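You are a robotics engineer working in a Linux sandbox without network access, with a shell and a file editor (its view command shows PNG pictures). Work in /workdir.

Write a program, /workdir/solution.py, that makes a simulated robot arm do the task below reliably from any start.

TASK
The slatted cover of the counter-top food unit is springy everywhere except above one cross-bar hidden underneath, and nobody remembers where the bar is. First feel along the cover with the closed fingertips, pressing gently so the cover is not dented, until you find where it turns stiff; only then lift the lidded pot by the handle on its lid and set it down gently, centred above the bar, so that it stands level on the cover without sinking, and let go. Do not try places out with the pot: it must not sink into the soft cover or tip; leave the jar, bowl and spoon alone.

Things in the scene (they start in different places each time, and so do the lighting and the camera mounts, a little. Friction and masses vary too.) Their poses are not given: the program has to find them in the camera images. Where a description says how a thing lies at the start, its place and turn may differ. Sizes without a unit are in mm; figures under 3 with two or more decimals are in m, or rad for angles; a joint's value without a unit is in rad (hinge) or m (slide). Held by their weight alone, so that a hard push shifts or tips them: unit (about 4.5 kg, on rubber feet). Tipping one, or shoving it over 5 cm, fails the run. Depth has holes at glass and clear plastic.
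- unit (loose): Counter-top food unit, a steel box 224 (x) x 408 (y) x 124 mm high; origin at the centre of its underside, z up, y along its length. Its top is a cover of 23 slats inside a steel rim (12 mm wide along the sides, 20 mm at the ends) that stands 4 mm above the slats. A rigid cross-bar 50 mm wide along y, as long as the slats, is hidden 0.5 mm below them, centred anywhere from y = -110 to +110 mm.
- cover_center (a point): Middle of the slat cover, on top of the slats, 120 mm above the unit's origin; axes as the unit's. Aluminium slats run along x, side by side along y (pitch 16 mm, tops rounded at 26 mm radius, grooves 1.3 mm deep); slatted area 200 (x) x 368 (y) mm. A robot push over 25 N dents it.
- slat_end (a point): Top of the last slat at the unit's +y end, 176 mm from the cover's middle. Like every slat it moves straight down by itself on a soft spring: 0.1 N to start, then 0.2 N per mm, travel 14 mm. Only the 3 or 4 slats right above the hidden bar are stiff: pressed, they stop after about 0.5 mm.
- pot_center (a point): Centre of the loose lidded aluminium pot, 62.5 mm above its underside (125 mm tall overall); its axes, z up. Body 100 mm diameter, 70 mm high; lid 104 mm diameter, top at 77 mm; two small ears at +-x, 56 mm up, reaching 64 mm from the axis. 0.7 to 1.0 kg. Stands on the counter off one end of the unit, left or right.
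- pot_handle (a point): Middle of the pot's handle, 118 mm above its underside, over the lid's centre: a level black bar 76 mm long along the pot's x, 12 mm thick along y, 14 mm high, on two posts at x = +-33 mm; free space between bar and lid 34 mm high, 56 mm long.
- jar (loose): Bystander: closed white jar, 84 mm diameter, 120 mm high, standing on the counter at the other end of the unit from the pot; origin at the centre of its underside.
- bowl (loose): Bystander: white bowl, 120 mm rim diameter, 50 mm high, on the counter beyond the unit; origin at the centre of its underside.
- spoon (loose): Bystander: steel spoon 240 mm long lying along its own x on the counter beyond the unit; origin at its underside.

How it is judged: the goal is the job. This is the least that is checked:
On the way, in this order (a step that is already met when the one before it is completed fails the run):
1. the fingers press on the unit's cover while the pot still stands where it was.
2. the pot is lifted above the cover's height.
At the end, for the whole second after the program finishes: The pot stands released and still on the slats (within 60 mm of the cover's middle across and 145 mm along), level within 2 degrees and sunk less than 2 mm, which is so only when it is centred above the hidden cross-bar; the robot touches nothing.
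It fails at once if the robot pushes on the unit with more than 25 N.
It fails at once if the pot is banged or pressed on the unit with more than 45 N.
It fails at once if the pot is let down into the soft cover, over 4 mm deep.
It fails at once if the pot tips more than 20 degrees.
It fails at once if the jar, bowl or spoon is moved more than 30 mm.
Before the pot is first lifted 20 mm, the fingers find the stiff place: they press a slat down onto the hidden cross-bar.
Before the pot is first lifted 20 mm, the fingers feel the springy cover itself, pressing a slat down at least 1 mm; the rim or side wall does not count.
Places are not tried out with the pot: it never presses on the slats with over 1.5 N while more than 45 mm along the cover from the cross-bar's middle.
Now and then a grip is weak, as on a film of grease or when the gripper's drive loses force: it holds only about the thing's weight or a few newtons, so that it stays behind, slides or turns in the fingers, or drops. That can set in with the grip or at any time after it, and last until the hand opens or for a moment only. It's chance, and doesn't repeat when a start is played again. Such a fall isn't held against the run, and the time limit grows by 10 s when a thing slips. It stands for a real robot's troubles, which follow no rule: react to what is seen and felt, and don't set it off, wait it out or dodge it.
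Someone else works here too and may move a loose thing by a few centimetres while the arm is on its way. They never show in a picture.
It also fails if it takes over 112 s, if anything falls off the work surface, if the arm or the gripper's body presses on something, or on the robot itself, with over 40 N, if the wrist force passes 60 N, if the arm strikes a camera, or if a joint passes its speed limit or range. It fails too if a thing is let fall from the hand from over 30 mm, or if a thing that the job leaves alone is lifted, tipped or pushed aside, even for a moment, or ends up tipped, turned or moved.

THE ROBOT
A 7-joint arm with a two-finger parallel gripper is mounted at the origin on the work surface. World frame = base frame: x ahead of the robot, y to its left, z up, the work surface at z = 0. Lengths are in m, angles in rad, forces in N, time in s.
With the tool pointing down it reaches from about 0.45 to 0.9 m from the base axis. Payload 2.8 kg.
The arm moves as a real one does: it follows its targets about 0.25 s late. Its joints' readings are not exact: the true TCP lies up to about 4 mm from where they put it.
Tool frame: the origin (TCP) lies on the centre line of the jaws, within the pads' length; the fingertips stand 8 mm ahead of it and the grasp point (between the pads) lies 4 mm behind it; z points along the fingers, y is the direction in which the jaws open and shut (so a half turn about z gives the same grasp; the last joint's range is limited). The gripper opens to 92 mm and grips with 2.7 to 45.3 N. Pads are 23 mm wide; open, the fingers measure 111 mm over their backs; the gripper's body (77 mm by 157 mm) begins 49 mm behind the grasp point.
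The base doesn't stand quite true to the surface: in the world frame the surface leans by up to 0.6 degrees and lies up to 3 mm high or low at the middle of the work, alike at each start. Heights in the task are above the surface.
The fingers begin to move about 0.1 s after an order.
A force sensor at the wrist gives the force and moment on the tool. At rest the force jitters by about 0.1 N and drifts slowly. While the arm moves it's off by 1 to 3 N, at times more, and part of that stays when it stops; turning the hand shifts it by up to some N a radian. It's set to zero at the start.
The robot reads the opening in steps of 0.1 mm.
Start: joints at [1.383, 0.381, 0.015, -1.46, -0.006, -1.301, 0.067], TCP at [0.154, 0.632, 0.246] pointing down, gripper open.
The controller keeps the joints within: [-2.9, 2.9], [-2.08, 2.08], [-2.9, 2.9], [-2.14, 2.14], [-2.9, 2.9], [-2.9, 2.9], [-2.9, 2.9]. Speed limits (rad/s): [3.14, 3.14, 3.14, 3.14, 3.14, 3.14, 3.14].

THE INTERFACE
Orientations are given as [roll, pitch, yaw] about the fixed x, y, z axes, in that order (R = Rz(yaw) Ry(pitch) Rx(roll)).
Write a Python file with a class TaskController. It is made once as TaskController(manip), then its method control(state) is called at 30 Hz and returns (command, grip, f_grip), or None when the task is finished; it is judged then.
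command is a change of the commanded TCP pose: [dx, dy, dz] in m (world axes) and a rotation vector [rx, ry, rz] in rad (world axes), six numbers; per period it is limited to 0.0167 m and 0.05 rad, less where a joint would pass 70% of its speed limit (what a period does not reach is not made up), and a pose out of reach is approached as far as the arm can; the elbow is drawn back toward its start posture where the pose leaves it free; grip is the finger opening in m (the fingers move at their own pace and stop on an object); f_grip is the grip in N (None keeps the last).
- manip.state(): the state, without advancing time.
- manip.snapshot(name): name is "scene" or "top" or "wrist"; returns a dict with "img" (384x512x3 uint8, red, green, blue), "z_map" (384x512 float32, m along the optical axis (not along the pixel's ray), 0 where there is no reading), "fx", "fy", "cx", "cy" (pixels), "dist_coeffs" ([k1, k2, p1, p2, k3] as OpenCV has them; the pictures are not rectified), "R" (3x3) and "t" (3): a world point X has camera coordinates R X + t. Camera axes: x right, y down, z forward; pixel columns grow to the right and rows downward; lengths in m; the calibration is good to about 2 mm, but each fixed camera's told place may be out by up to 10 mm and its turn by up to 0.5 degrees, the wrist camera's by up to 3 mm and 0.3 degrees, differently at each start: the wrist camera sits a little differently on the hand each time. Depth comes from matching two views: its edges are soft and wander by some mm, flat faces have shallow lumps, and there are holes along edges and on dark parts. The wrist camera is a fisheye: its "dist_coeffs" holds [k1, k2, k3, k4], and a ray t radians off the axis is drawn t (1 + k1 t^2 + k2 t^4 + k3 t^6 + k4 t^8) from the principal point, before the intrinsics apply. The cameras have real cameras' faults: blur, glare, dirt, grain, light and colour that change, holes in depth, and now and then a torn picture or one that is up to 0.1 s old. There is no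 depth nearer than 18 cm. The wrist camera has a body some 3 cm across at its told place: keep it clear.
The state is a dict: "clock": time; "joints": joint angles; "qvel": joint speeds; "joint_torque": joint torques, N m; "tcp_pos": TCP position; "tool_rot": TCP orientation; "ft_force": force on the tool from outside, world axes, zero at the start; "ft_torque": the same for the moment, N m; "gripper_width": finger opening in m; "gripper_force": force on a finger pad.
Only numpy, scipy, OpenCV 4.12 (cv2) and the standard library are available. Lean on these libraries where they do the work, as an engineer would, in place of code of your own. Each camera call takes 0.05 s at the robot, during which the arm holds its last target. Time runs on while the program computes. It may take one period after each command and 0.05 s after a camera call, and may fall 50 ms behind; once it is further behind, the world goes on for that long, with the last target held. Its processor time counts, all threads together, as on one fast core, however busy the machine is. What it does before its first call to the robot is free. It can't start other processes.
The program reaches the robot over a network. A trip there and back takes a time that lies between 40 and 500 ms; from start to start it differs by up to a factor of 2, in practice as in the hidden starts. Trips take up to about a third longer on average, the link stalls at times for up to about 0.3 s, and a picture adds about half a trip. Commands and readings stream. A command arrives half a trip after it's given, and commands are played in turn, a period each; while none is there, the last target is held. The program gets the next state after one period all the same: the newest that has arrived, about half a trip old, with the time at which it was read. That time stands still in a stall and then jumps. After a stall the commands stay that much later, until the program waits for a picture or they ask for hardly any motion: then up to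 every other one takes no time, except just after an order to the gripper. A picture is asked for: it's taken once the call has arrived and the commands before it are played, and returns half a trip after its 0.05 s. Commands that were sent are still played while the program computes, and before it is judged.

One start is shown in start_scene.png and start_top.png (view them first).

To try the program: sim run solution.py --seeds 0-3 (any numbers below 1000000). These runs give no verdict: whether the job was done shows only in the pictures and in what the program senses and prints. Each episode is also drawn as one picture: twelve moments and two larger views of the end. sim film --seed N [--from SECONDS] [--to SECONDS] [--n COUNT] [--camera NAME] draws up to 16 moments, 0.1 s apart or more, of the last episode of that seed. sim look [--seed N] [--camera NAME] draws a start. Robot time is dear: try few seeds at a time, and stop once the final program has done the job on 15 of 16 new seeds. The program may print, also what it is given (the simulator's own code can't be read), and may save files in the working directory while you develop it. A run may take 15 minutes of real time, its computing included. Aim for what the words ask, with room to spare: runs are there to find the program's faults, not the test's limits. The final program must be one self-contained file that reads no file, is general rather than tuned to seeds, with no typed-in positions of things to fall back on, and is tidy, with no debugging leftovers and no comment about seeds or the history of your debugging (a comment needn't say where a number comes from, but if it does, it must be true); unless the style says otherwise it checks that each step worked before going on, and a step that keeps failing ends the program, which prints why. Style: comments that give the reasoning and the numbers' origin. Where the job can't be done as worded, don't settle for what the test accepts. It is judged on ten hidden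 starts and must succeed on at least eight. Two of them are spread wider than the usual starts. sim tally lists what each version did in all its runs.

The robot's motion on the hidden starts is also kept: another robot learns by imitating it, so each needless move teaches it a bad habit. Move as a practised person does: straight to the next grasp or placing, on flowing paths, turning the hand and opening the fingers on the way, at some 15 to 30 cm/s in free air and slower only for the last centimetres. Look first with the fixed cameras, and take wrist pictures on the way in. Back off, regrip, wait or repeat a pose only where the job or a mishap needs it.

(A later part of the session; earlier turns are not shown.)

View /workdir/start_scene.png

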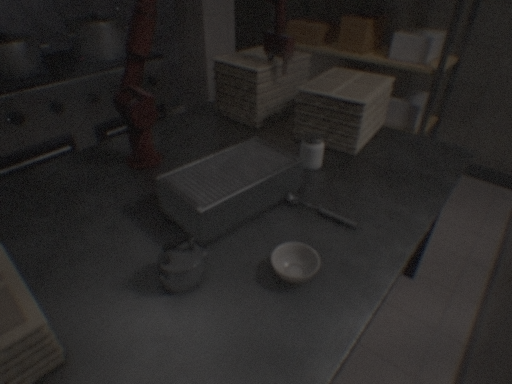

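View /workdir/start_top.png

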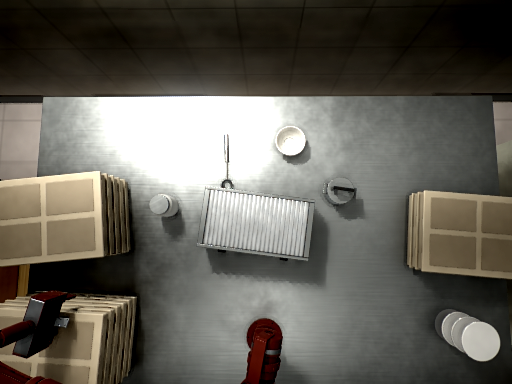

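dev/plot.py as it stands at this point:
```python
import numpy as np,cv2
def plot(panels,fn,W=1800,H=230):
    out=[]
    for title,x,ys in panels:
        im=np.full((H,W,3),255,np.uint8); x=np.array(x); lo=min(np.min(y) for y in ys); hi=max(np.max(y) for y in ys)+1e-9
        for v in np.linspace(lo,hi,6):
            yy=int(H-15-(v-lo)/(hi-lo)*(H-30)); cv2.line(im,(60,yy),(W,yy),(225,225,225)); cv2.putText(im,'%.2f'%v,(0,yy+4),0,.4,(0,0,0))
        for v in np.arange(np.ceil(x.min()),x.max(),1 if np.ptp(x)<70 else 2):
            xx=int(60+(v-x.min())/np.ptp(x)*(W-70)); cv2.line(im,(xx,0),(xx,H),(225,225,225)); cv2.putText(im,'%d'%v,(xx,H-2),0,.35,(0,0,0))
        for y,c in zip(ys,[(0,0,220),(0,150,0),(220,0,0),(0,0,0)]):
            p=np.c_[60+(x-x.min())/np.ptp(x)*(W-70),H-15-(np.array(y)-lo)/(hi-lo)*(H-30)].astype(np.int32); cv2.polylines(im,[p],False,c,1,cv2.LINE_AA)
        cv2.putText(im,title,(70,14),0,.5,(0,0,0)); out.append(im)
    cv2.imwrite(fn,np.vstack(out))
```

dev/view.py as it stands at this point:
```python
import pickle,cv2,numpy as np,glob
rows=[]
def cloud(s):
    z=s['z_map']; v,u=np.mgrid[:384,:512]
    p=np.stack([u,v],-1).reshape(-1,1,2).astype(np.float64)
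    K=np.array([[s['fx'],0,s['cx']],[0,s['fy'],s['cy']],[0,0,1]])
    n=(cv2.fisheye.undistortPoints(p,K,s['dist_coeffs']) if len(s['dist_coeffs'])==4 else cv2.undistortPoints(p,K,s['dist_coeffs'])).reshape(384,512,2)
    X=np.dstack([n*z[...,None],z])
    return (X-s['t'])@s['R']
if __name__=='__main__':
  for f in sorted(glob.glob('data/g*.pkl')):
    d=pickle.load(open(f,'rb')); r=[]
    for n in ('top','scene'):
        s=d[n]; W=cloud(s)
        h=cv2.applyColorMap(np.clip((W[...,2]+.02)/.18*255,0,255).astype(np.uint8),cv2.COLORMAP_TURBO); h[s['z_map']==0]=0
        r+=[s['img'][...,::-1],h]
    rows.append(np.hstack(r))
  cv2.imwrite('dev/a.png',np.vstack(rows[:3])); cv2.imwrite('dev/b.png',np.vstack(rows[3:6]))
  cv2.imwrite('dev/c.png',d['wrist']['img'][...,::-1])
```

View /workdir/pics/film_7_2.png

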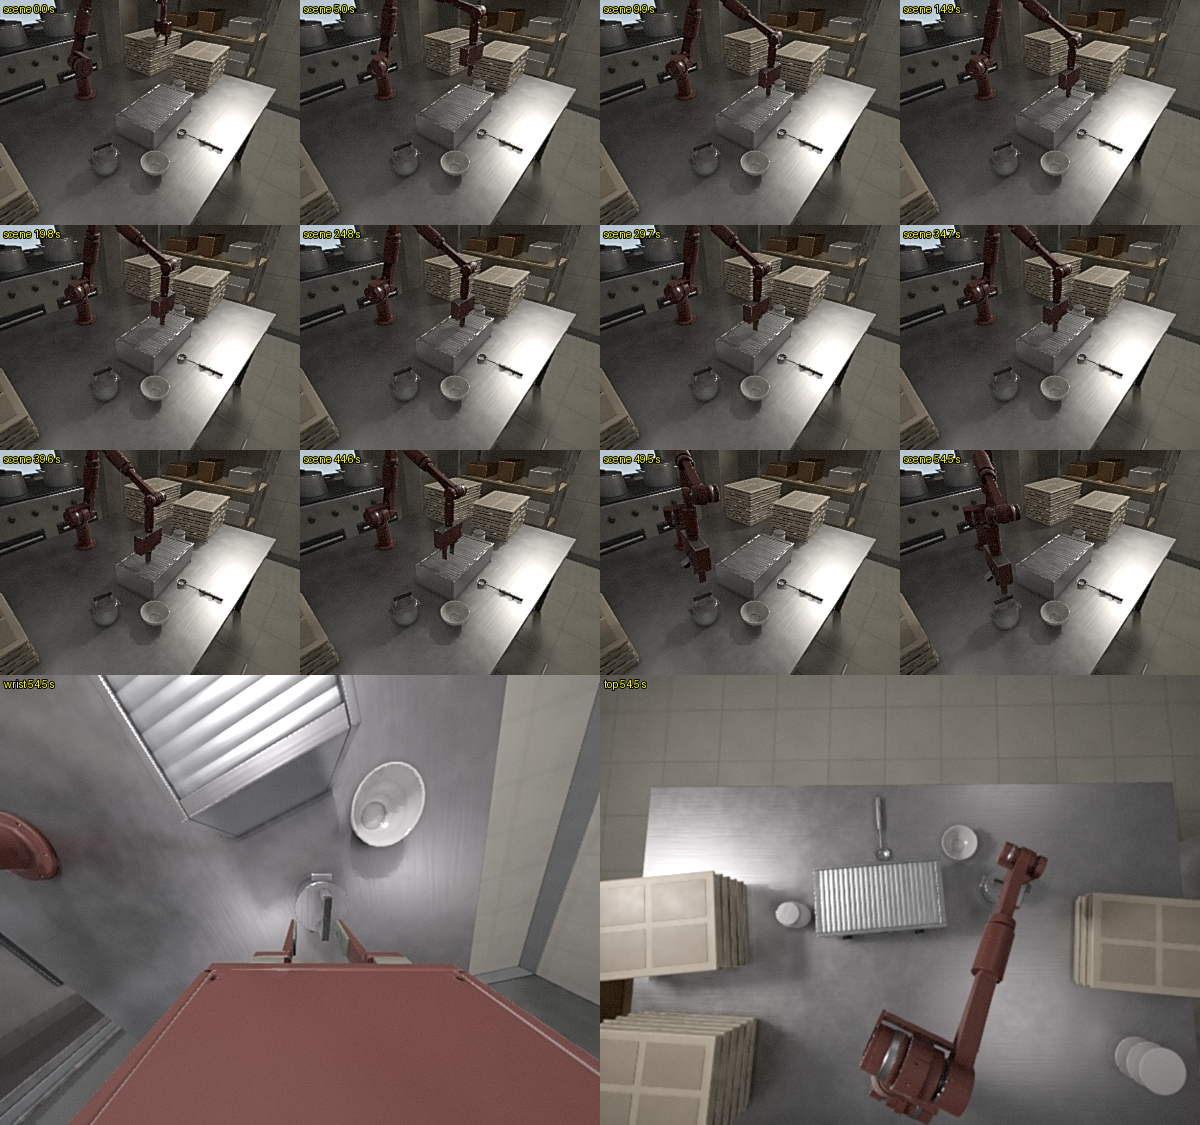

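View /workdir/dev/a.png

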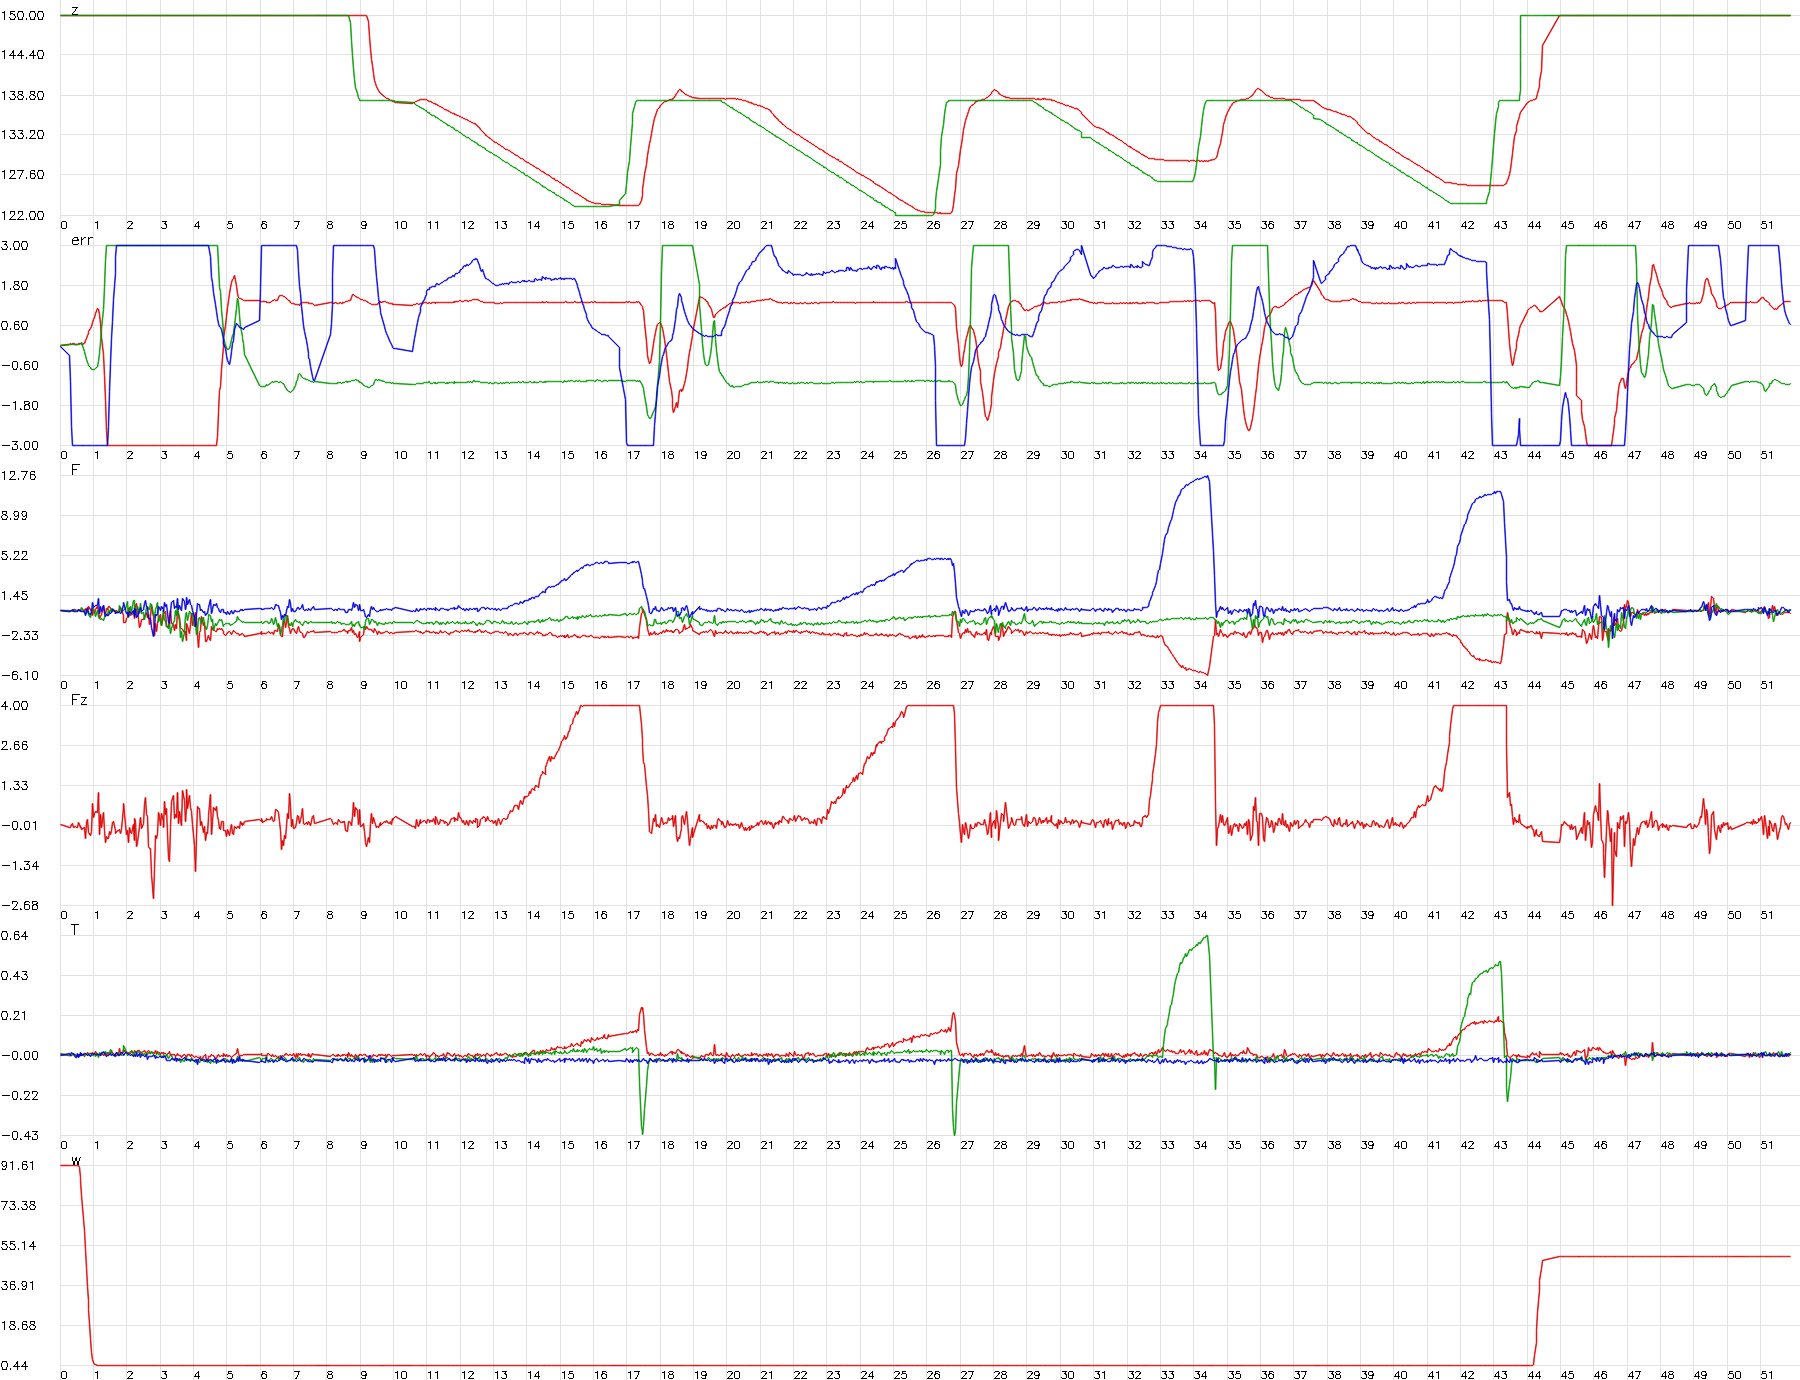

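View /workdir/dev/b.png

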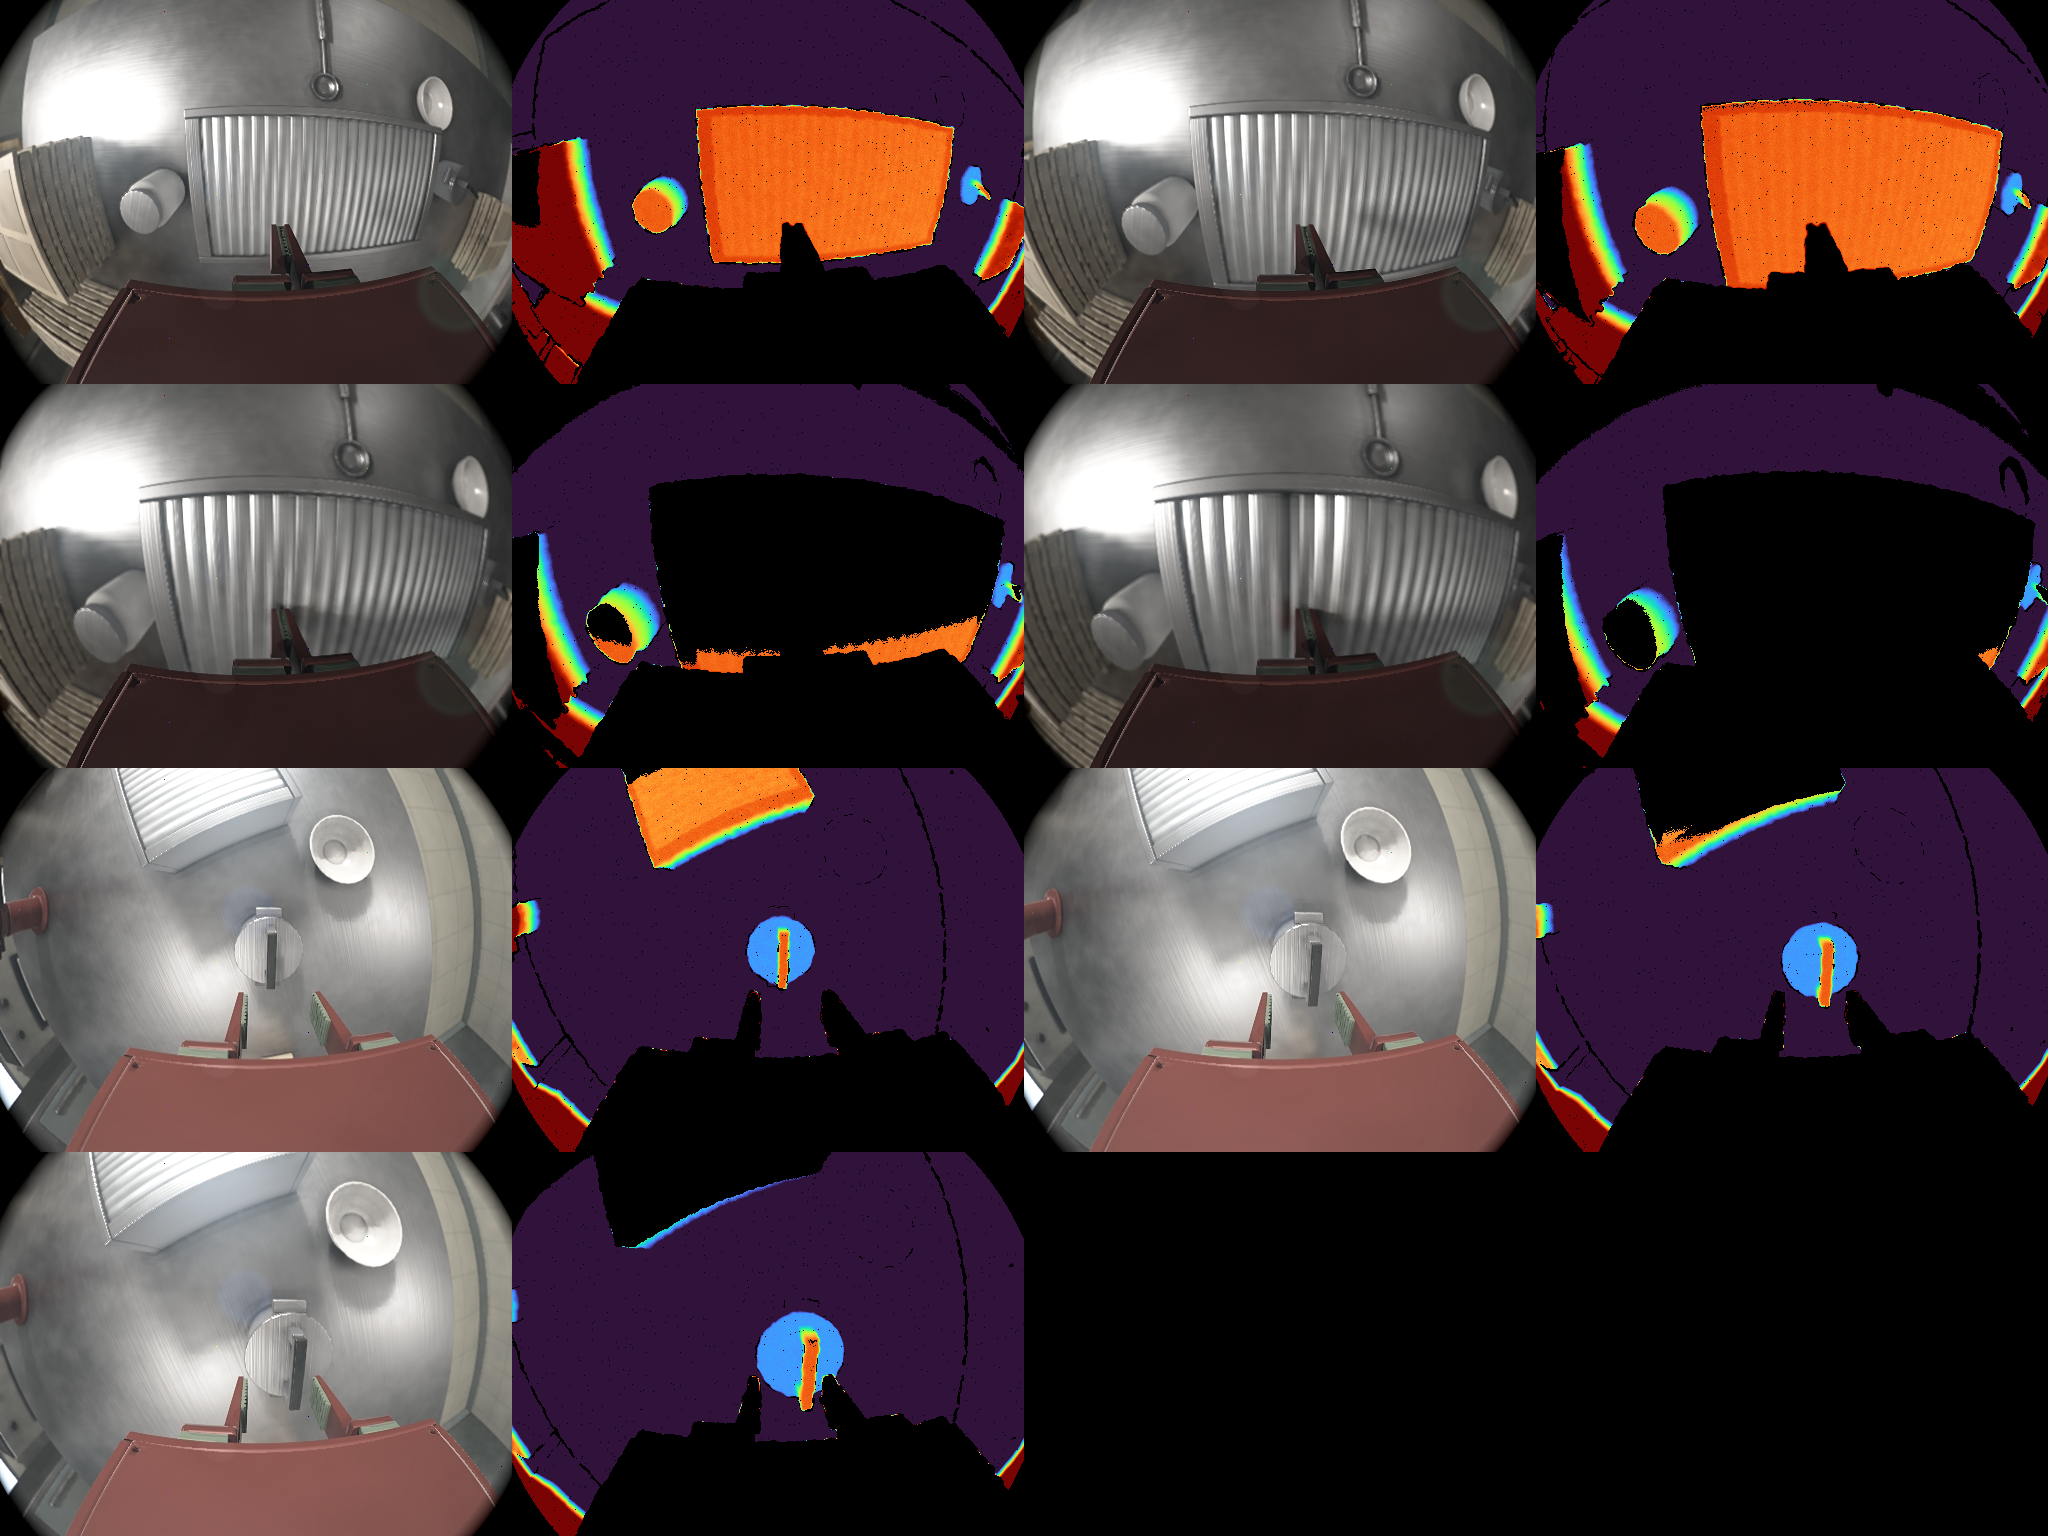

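```bash
cd /workdir; cat > dev/a2.py <<'E'
import pickle,sys,numpy as np,cv2
sys.path.insert(0,'dev')
from plot import plot
from view import cloud
np.set_printoptions(precision=3,suppress=True,linewidth=200)
L,S=pickle.load(open('data/e00.pkl','rb'))
g=lambda k:np.array([l[k] for l in L])
t=g('clock');p=g('tcp_pos');c=g('cmd');F=g('ft_force');T=g('ft_torque');tag=g('tag')
for k in range(4):
    i=np.where((tag=='dn%d'%k)|(tag=='hold%d'%k))[0]; print(k,p[i[-1]],g('tool_rot')[i[-1]])
    f0=F[i[:30]].mean(0);T0=T[i[:30]].mean(0)
    for j in i[::5]:
        if p[j,2]<.1325: print('  %.2f %.2f %.2f'%(t[j],p[j,2]*1e3,c[j,2]*1e3),F[j]-f0,T[j]-T0)
# kinematics
q=g('joints'); r=np.hypot(p[:,0],p[:,1])
A=np.c_[np.sin(q[:,1]),np.sin(q[:,1]-q[:,3]),np.cos(q[:,1]),np.cos(q[:,1]-q[:,3]),np.ones(len(q))]
print(np.linalg.lstsq(A,r,rcond=None)[:2],np.linalg.lstsq(A,p[:,2],rcond=None)[:2]); print(q[[0,300,900,-1]],r[[0,300,900,-1]])
ims=[]
for n,tg,i,s in S:
    if n!='wrist' or tg!='go': continue
    W=cloud(s); ok=s['z_map']>0
    m=ok&(W[...,2]>.1)&(W[...,2]<.14)&(abs(W[...,1]-.08)<.24)&(abs(W[...,0]-.55)<.16)
    P=W[m]; rc=cv2.minAreaRect(P[:,:2].astype(np.float32)); print(rc)
    a=np.radians(rc[2]); a=(a+np.pi/4)%(np.pi/2)-np.pi/4; Q=(P[:,:2]-rc[0])@np.array([[np.cos(a),-np.sin(a)],[np.sin(a),np.cos(a)]])
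    k=abs(Q[:,0])<.08; b=np.round(Q[k,1]*1e3).astype(int)+220
    cnt=np.bincount(b); z=np.bincount(b,P[k,2])/np.maximum(cnt,1); x=np.where(cnt>3)[0]
    ims.append(('prof',(x-220)/16,[np.clip(z[x]*1e3,116,130)]))
    k=abs(Q[:,1])<.17; b=np.round(Q[k,0]*1e3).astype(int)+220
    cnt=np.bincount(b); z=np.bincount(b,P[k,2])/np.maximum(cnt,1); x=np.where(cnt>3)[0]
    ims.append(('prof',(x-220)/16,[np.clip(z[x]*1e3,116,130)]))
    for kk in range(4):
        i=np.where(tag=='hold%d'%kk)[0][-1]; print('tap',(p[i,:2]-rc[0])@np.array([[np.cos(a),-np.sin(a)],[np.sin(a),np.cos(a)]])*1e3)
plot(ims,'dev/a.png')
s=[x[3] for x in S if x[0]=='wrist']
cv2.imwrite('dev/b.png',np.hstack([cv2.resize(s[k]['img'][190:310,220:360,::-1],None,fx=5,fy=5,interpolation=cv2.INTER_CUBIC) for k in (1,3,5)]))
E
python3 dev/a2.py
```

View /workdir/dev/a.png

View /workdir/dev/b.png

```text
0 [0.545 0.184 0.123] [3.138 0.002 0.082]
  13.05 132.19 130.40 [0.038 0.121 0.039] [ 0.008 -0.001 -0.003]
  13.21 131.71 129.90 [-0.036 -0.093 -0.072] [ 0.012 -0.003  0.001]
  13.38 131.24 129.40 [ 0.019 -0.022  0.072] [ 0.009  0.01  -0.005]
  13.53 130.79 128.90 [-0.264  0.092  0.358] [-0.004  0.016  0.006]
  13.71 130.29 128.40 [-0.294 -0.031  0.566] [ 0.002  0.02  -0.002]
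  13.87 129.84 127.90 [-0.104 -0.038  0.586] [ 0.     0.017 -0.006]
  14.04 129.34 127.40 [-0.205  0.08   0.879] [0.006 0.016 0.009]
  14.22 128.81 126.90 [-0.228  0.108  1.049] [0.024 0.032 0.003]
  14.38 128.36 126.40 [-0.094  0.026  1.383] [ 0.01   0.025 -0.006]
  14.55 127.86 125.90 [-0.365  0.199  1.583] [0.014 0.032 0.001]
  14.71 127.39 125.40 [-0.096  0.376  2.021] [ 0.024  0.038 -0.003]
  14.88 126.88 124.90 [-0.307  0.25   2.223] [ 0.031  0.046 -0.007]
  15.04 126.38 124.40 [-0.412  0.216  2.688] [ 0.04   0.03  -0.001]
  15.21 125.89 123.90 [-0.278  0.551  2.844] [0.043 0.03  0.004]
  15.38 125.37 123.40 [-0.45   0.556  3.283] [0.05  0.043 0.01 ]
  15.53 124.95 123.20 [-0.444  0.327  3.582] [0.055 0.039 0.005]
  15.70 124.40 123.20 [-0.365  0.539  4.039] [ 0.074  0.036 -0.009]
  15.88 123.86 123.20 [-0.399  0.637  4.172] [0.079 0.056 0.008]
  16.04 123.66 123.20 [-0.553  0.572  4.354] [ 0.08   0.046 -0.003]
  16.20 123.55 123.20 [-0.529  0.695  4.433] [ 0.09   0.058 -0.003]
  16.38 123.49 123.20 [-0.516  0.698  4.486] [ 0.091  0.044 -0.004]
1 [0.55  0.12  0.122] [3.138 0.002 0.081]
  22.52 132.03 129.90 [ 0.032 -0.178  0.152] [ 0.003 -0.007  0.004]
  22.69 131.54 129.40 [ 0.047 -0.224  0.028] [-0.008 -0.005 -0.008]
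  22.87 131.00 128.90 [-0.015 -0.123  0.285] [-0.001  0.005  0.001]
  23.02 130.57 128.40 [-0.186 -0.124  0.536] [-0.009  0.008 -0.   ]
  23.20 130.09 127.90 [-0.109 -0.019  0.763] [-0.006  0.036  0.003]
  23.36 129.63 127.40 [-0.143  0.107  0.922] [-0.001  0.029  0.003]
  23.53 129.12 126.90 [-0.125 -0.089  1.088] [ 0.01   0.023 -0.004]
  23.69 128.65 126.40 [-0.257 -0.044  1.362] [ 0.014  0.021 -0.019]
  23.86 128.14 125.90 [-0.229 -0.079  1.578] [ 0.008  0.026 -0.   ]
  24.02 127.70 125.40 [-0.205 -0.061  1.799] [ 0.018  0.02  -0.002]
  24.19 127.20 124.90 [-0.087 -0.019  2.232] [ 0.038  0.028 -0.   ]
  24.36 126.72 124.40 [-0.265  0.151  2.351] [0.041 0.023 0.003]
  24.50 126.28 123.90 [-0.205 -0.03   2.658] [ 0.039  0.024 -0.007]
  24.68 125.73 123.40 [-0.236  0.149  2.816] [0.047 0.031 0.001]
  24.86 125.22 122.90 [-0.337  0.149  3.268] [0.059 0.034 0.01 ]
  25.02 124.71 122.40 [-0.273  0.36   3.338] [0.051 0.031 0.007]
  25.18 124.23 122.00 [-0.101  0.408  3.658] [ 0.072  0.039 -0.012]
  25.34 123.75 122.00 [-0.369  0.11   3.72 ] [ 0.084  0.049 -0.002]
  25.52 123.21 122.00 [-0.432  0.419  4.442] [ 0.091  0.039 -0.003]
  25.70 122.71 122.00 [-0.521  0.439  4.762] [0.1   0.043 0.003]
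  25.87 122.46 122.00 [-0.217  0.481  4.71 ] [ 0.107  0.036 -0.008]
  26.02 122.36 122.00 [-0.341  0.454  4.936] [ 0.104  0.044 -0.005]
2 [0.555 0.057 0.13 ] [3.138 0.003 0.078]
  31.85 132.27 129.90 [ 0.233  0.203 -0.12 ] [-0.01   0.001  0.009]
  32.02 131.75 129.40 [-0.046  0.26  -0.028] [ 0.01  -0.005 -0.004]
  32.20 131.23 128.90 [-0.015  0.229 -0.136] [ 0.008 -0.001  0.004]
  32.37 130.73 128.40 [ 0.202  0.203 -0.022] [-0.003  0.003  0.005]
  32.48 130.41 127.90 [0.003 0.11  0.128] [-0.003 -0.001  0.013]
  32.70 129.89 127.40 [-0.271  0.143  0.885] [0.012 0.024 0.002]
  32.87 129.82 126.90 [-0.273  0.157  2.272] [ 0.024  0.026 -0.002]
  33.00 129.76 126.70 [-0.132  0.285  4.327] [ 0.023  0.019 -0.013]
  33.20 129.67 126.70 [-1.122  0.386  7.242] [ 0.03   0.191 -0.007]
  33.36 129.63 126.70 [-1.909  0.408  8.844] [ 0.018  0.331 -0.012]
  33.53 129.59 126.70 [-2.773  0.425 10.676] [ 0.011  0.47  -0.002]
  33.68 129.57 126.70 [-3.175  0.35  11.386] [ 0.029  0.55  -0.005]
  33.87 129.55 126.70 [-3.285  0.48  11.84 ] [ 0.029  0.589 -0.002]
3 [ 0.56  -0.007  0.126] [3.138 0.003 0.082]
  39.61 132.27 129.90 [-0.147 -0.138 -0.113] [ 0.016  0.009 -0.004]
  39.80 131.67 129.40 [-0.165 -0.127  0.08 ] [-0.002 -0.001  0.   ]
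  39.96 131.21 128.90 [-0.292 -0.007  0.165] [-0.005 -0.002  0.01 ]
  40.12 130.72 128.40 [-0.176 -0.106 -0.097] [ 0.008 -0.     0.001]
  40.30 130.20 127.90 [-0.1    0.013 -0.203] [ 0.011  0.002 -0.011]
  40.46 129.73 127.40 [-0.15   0.068  0.019] [0.002 0.007 0.006]
  40.62 129.26 126.90 [-0.208  0.077  0.361] [-0.     0.022  0.016]
  40.80 128.76 126.40 [-0.205  0.149  0.518] [-0.     0.022  0.004]
  40.97 128.29 125.90 [-0.182  0.103  0.538] [ 0.022  0.024 -0.002]
  41.12 127.82 125.40 [-0.137  0.13   0.87 ] [ 0.019  0.025 -0.   ]
  41.30 127.30 124.90 [-0.251  0.02   1.132] [ 0.021  0.022 -0.01 ]
  41.46 126.82 124.40 [-0.165  0.095  1.067] [0.032 0.011 0.003]
  41.60 126.58 123.90 [-0.173  0.212  2.239] [0.056 0.025 0.005]
  41.79 126.41 123.60 [-0.234  0.317  4.058] [0.092 0.018 0.012]
  41.96 126.29 123.60 [-0.735  0.36   6.308] [0.119 0.096 0.003]
  42.12 126.22 123.60 [-1.411  0.526  7.954] [ 0.138  0.23  -0.001]
  42.29 126.16 123.60 [-2.172  0.543  9.531] [0.169 0.35  0.007]
  42.46 126.13 123.60 [-2.468  0.649 10.329] [0.168 0.433 0.027]
  42.62 126.10 123.60 [-2.712  0.597 10.565] [0.184 0.461 0.012]
(array([ 0.464,  0.217, -0.382,  0.111,  0.65 ]), array([0.023])) (array([ 0.067,  0.141,  0.796,  0.428, -0.538]), array([0.004]))
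[[ 1.382  0.381  0.018 -1.46  -0.003 -1.298  0.068]
 [ 0.461  0.345 -0.076 -1.763  0.026 -1.038  0.294]
 [ 0.226  0.316 -0.059 -1.813  0.017 -1.016  0.079]
 [-0.422  0.436  0.005 -1.571 -0.004 -1.13  -1.678]] [0.651 0.575 0.558 0.648]
((0.5428999066352844, 0.07287876307964325), (0.24267219007015228, 0.44208958745002747), 5.584283828735352)
Traceback (most recent call last):
  File "/workdir/dev/a2.py", line 26, in <module>
    cnt=np.bincount(b); z=np.bincount(b,P[k,2])/np.maximum(cnt,1); x=np.where(cnt>3)[0]
ValueError: 'list' argument must have no negative elements
```

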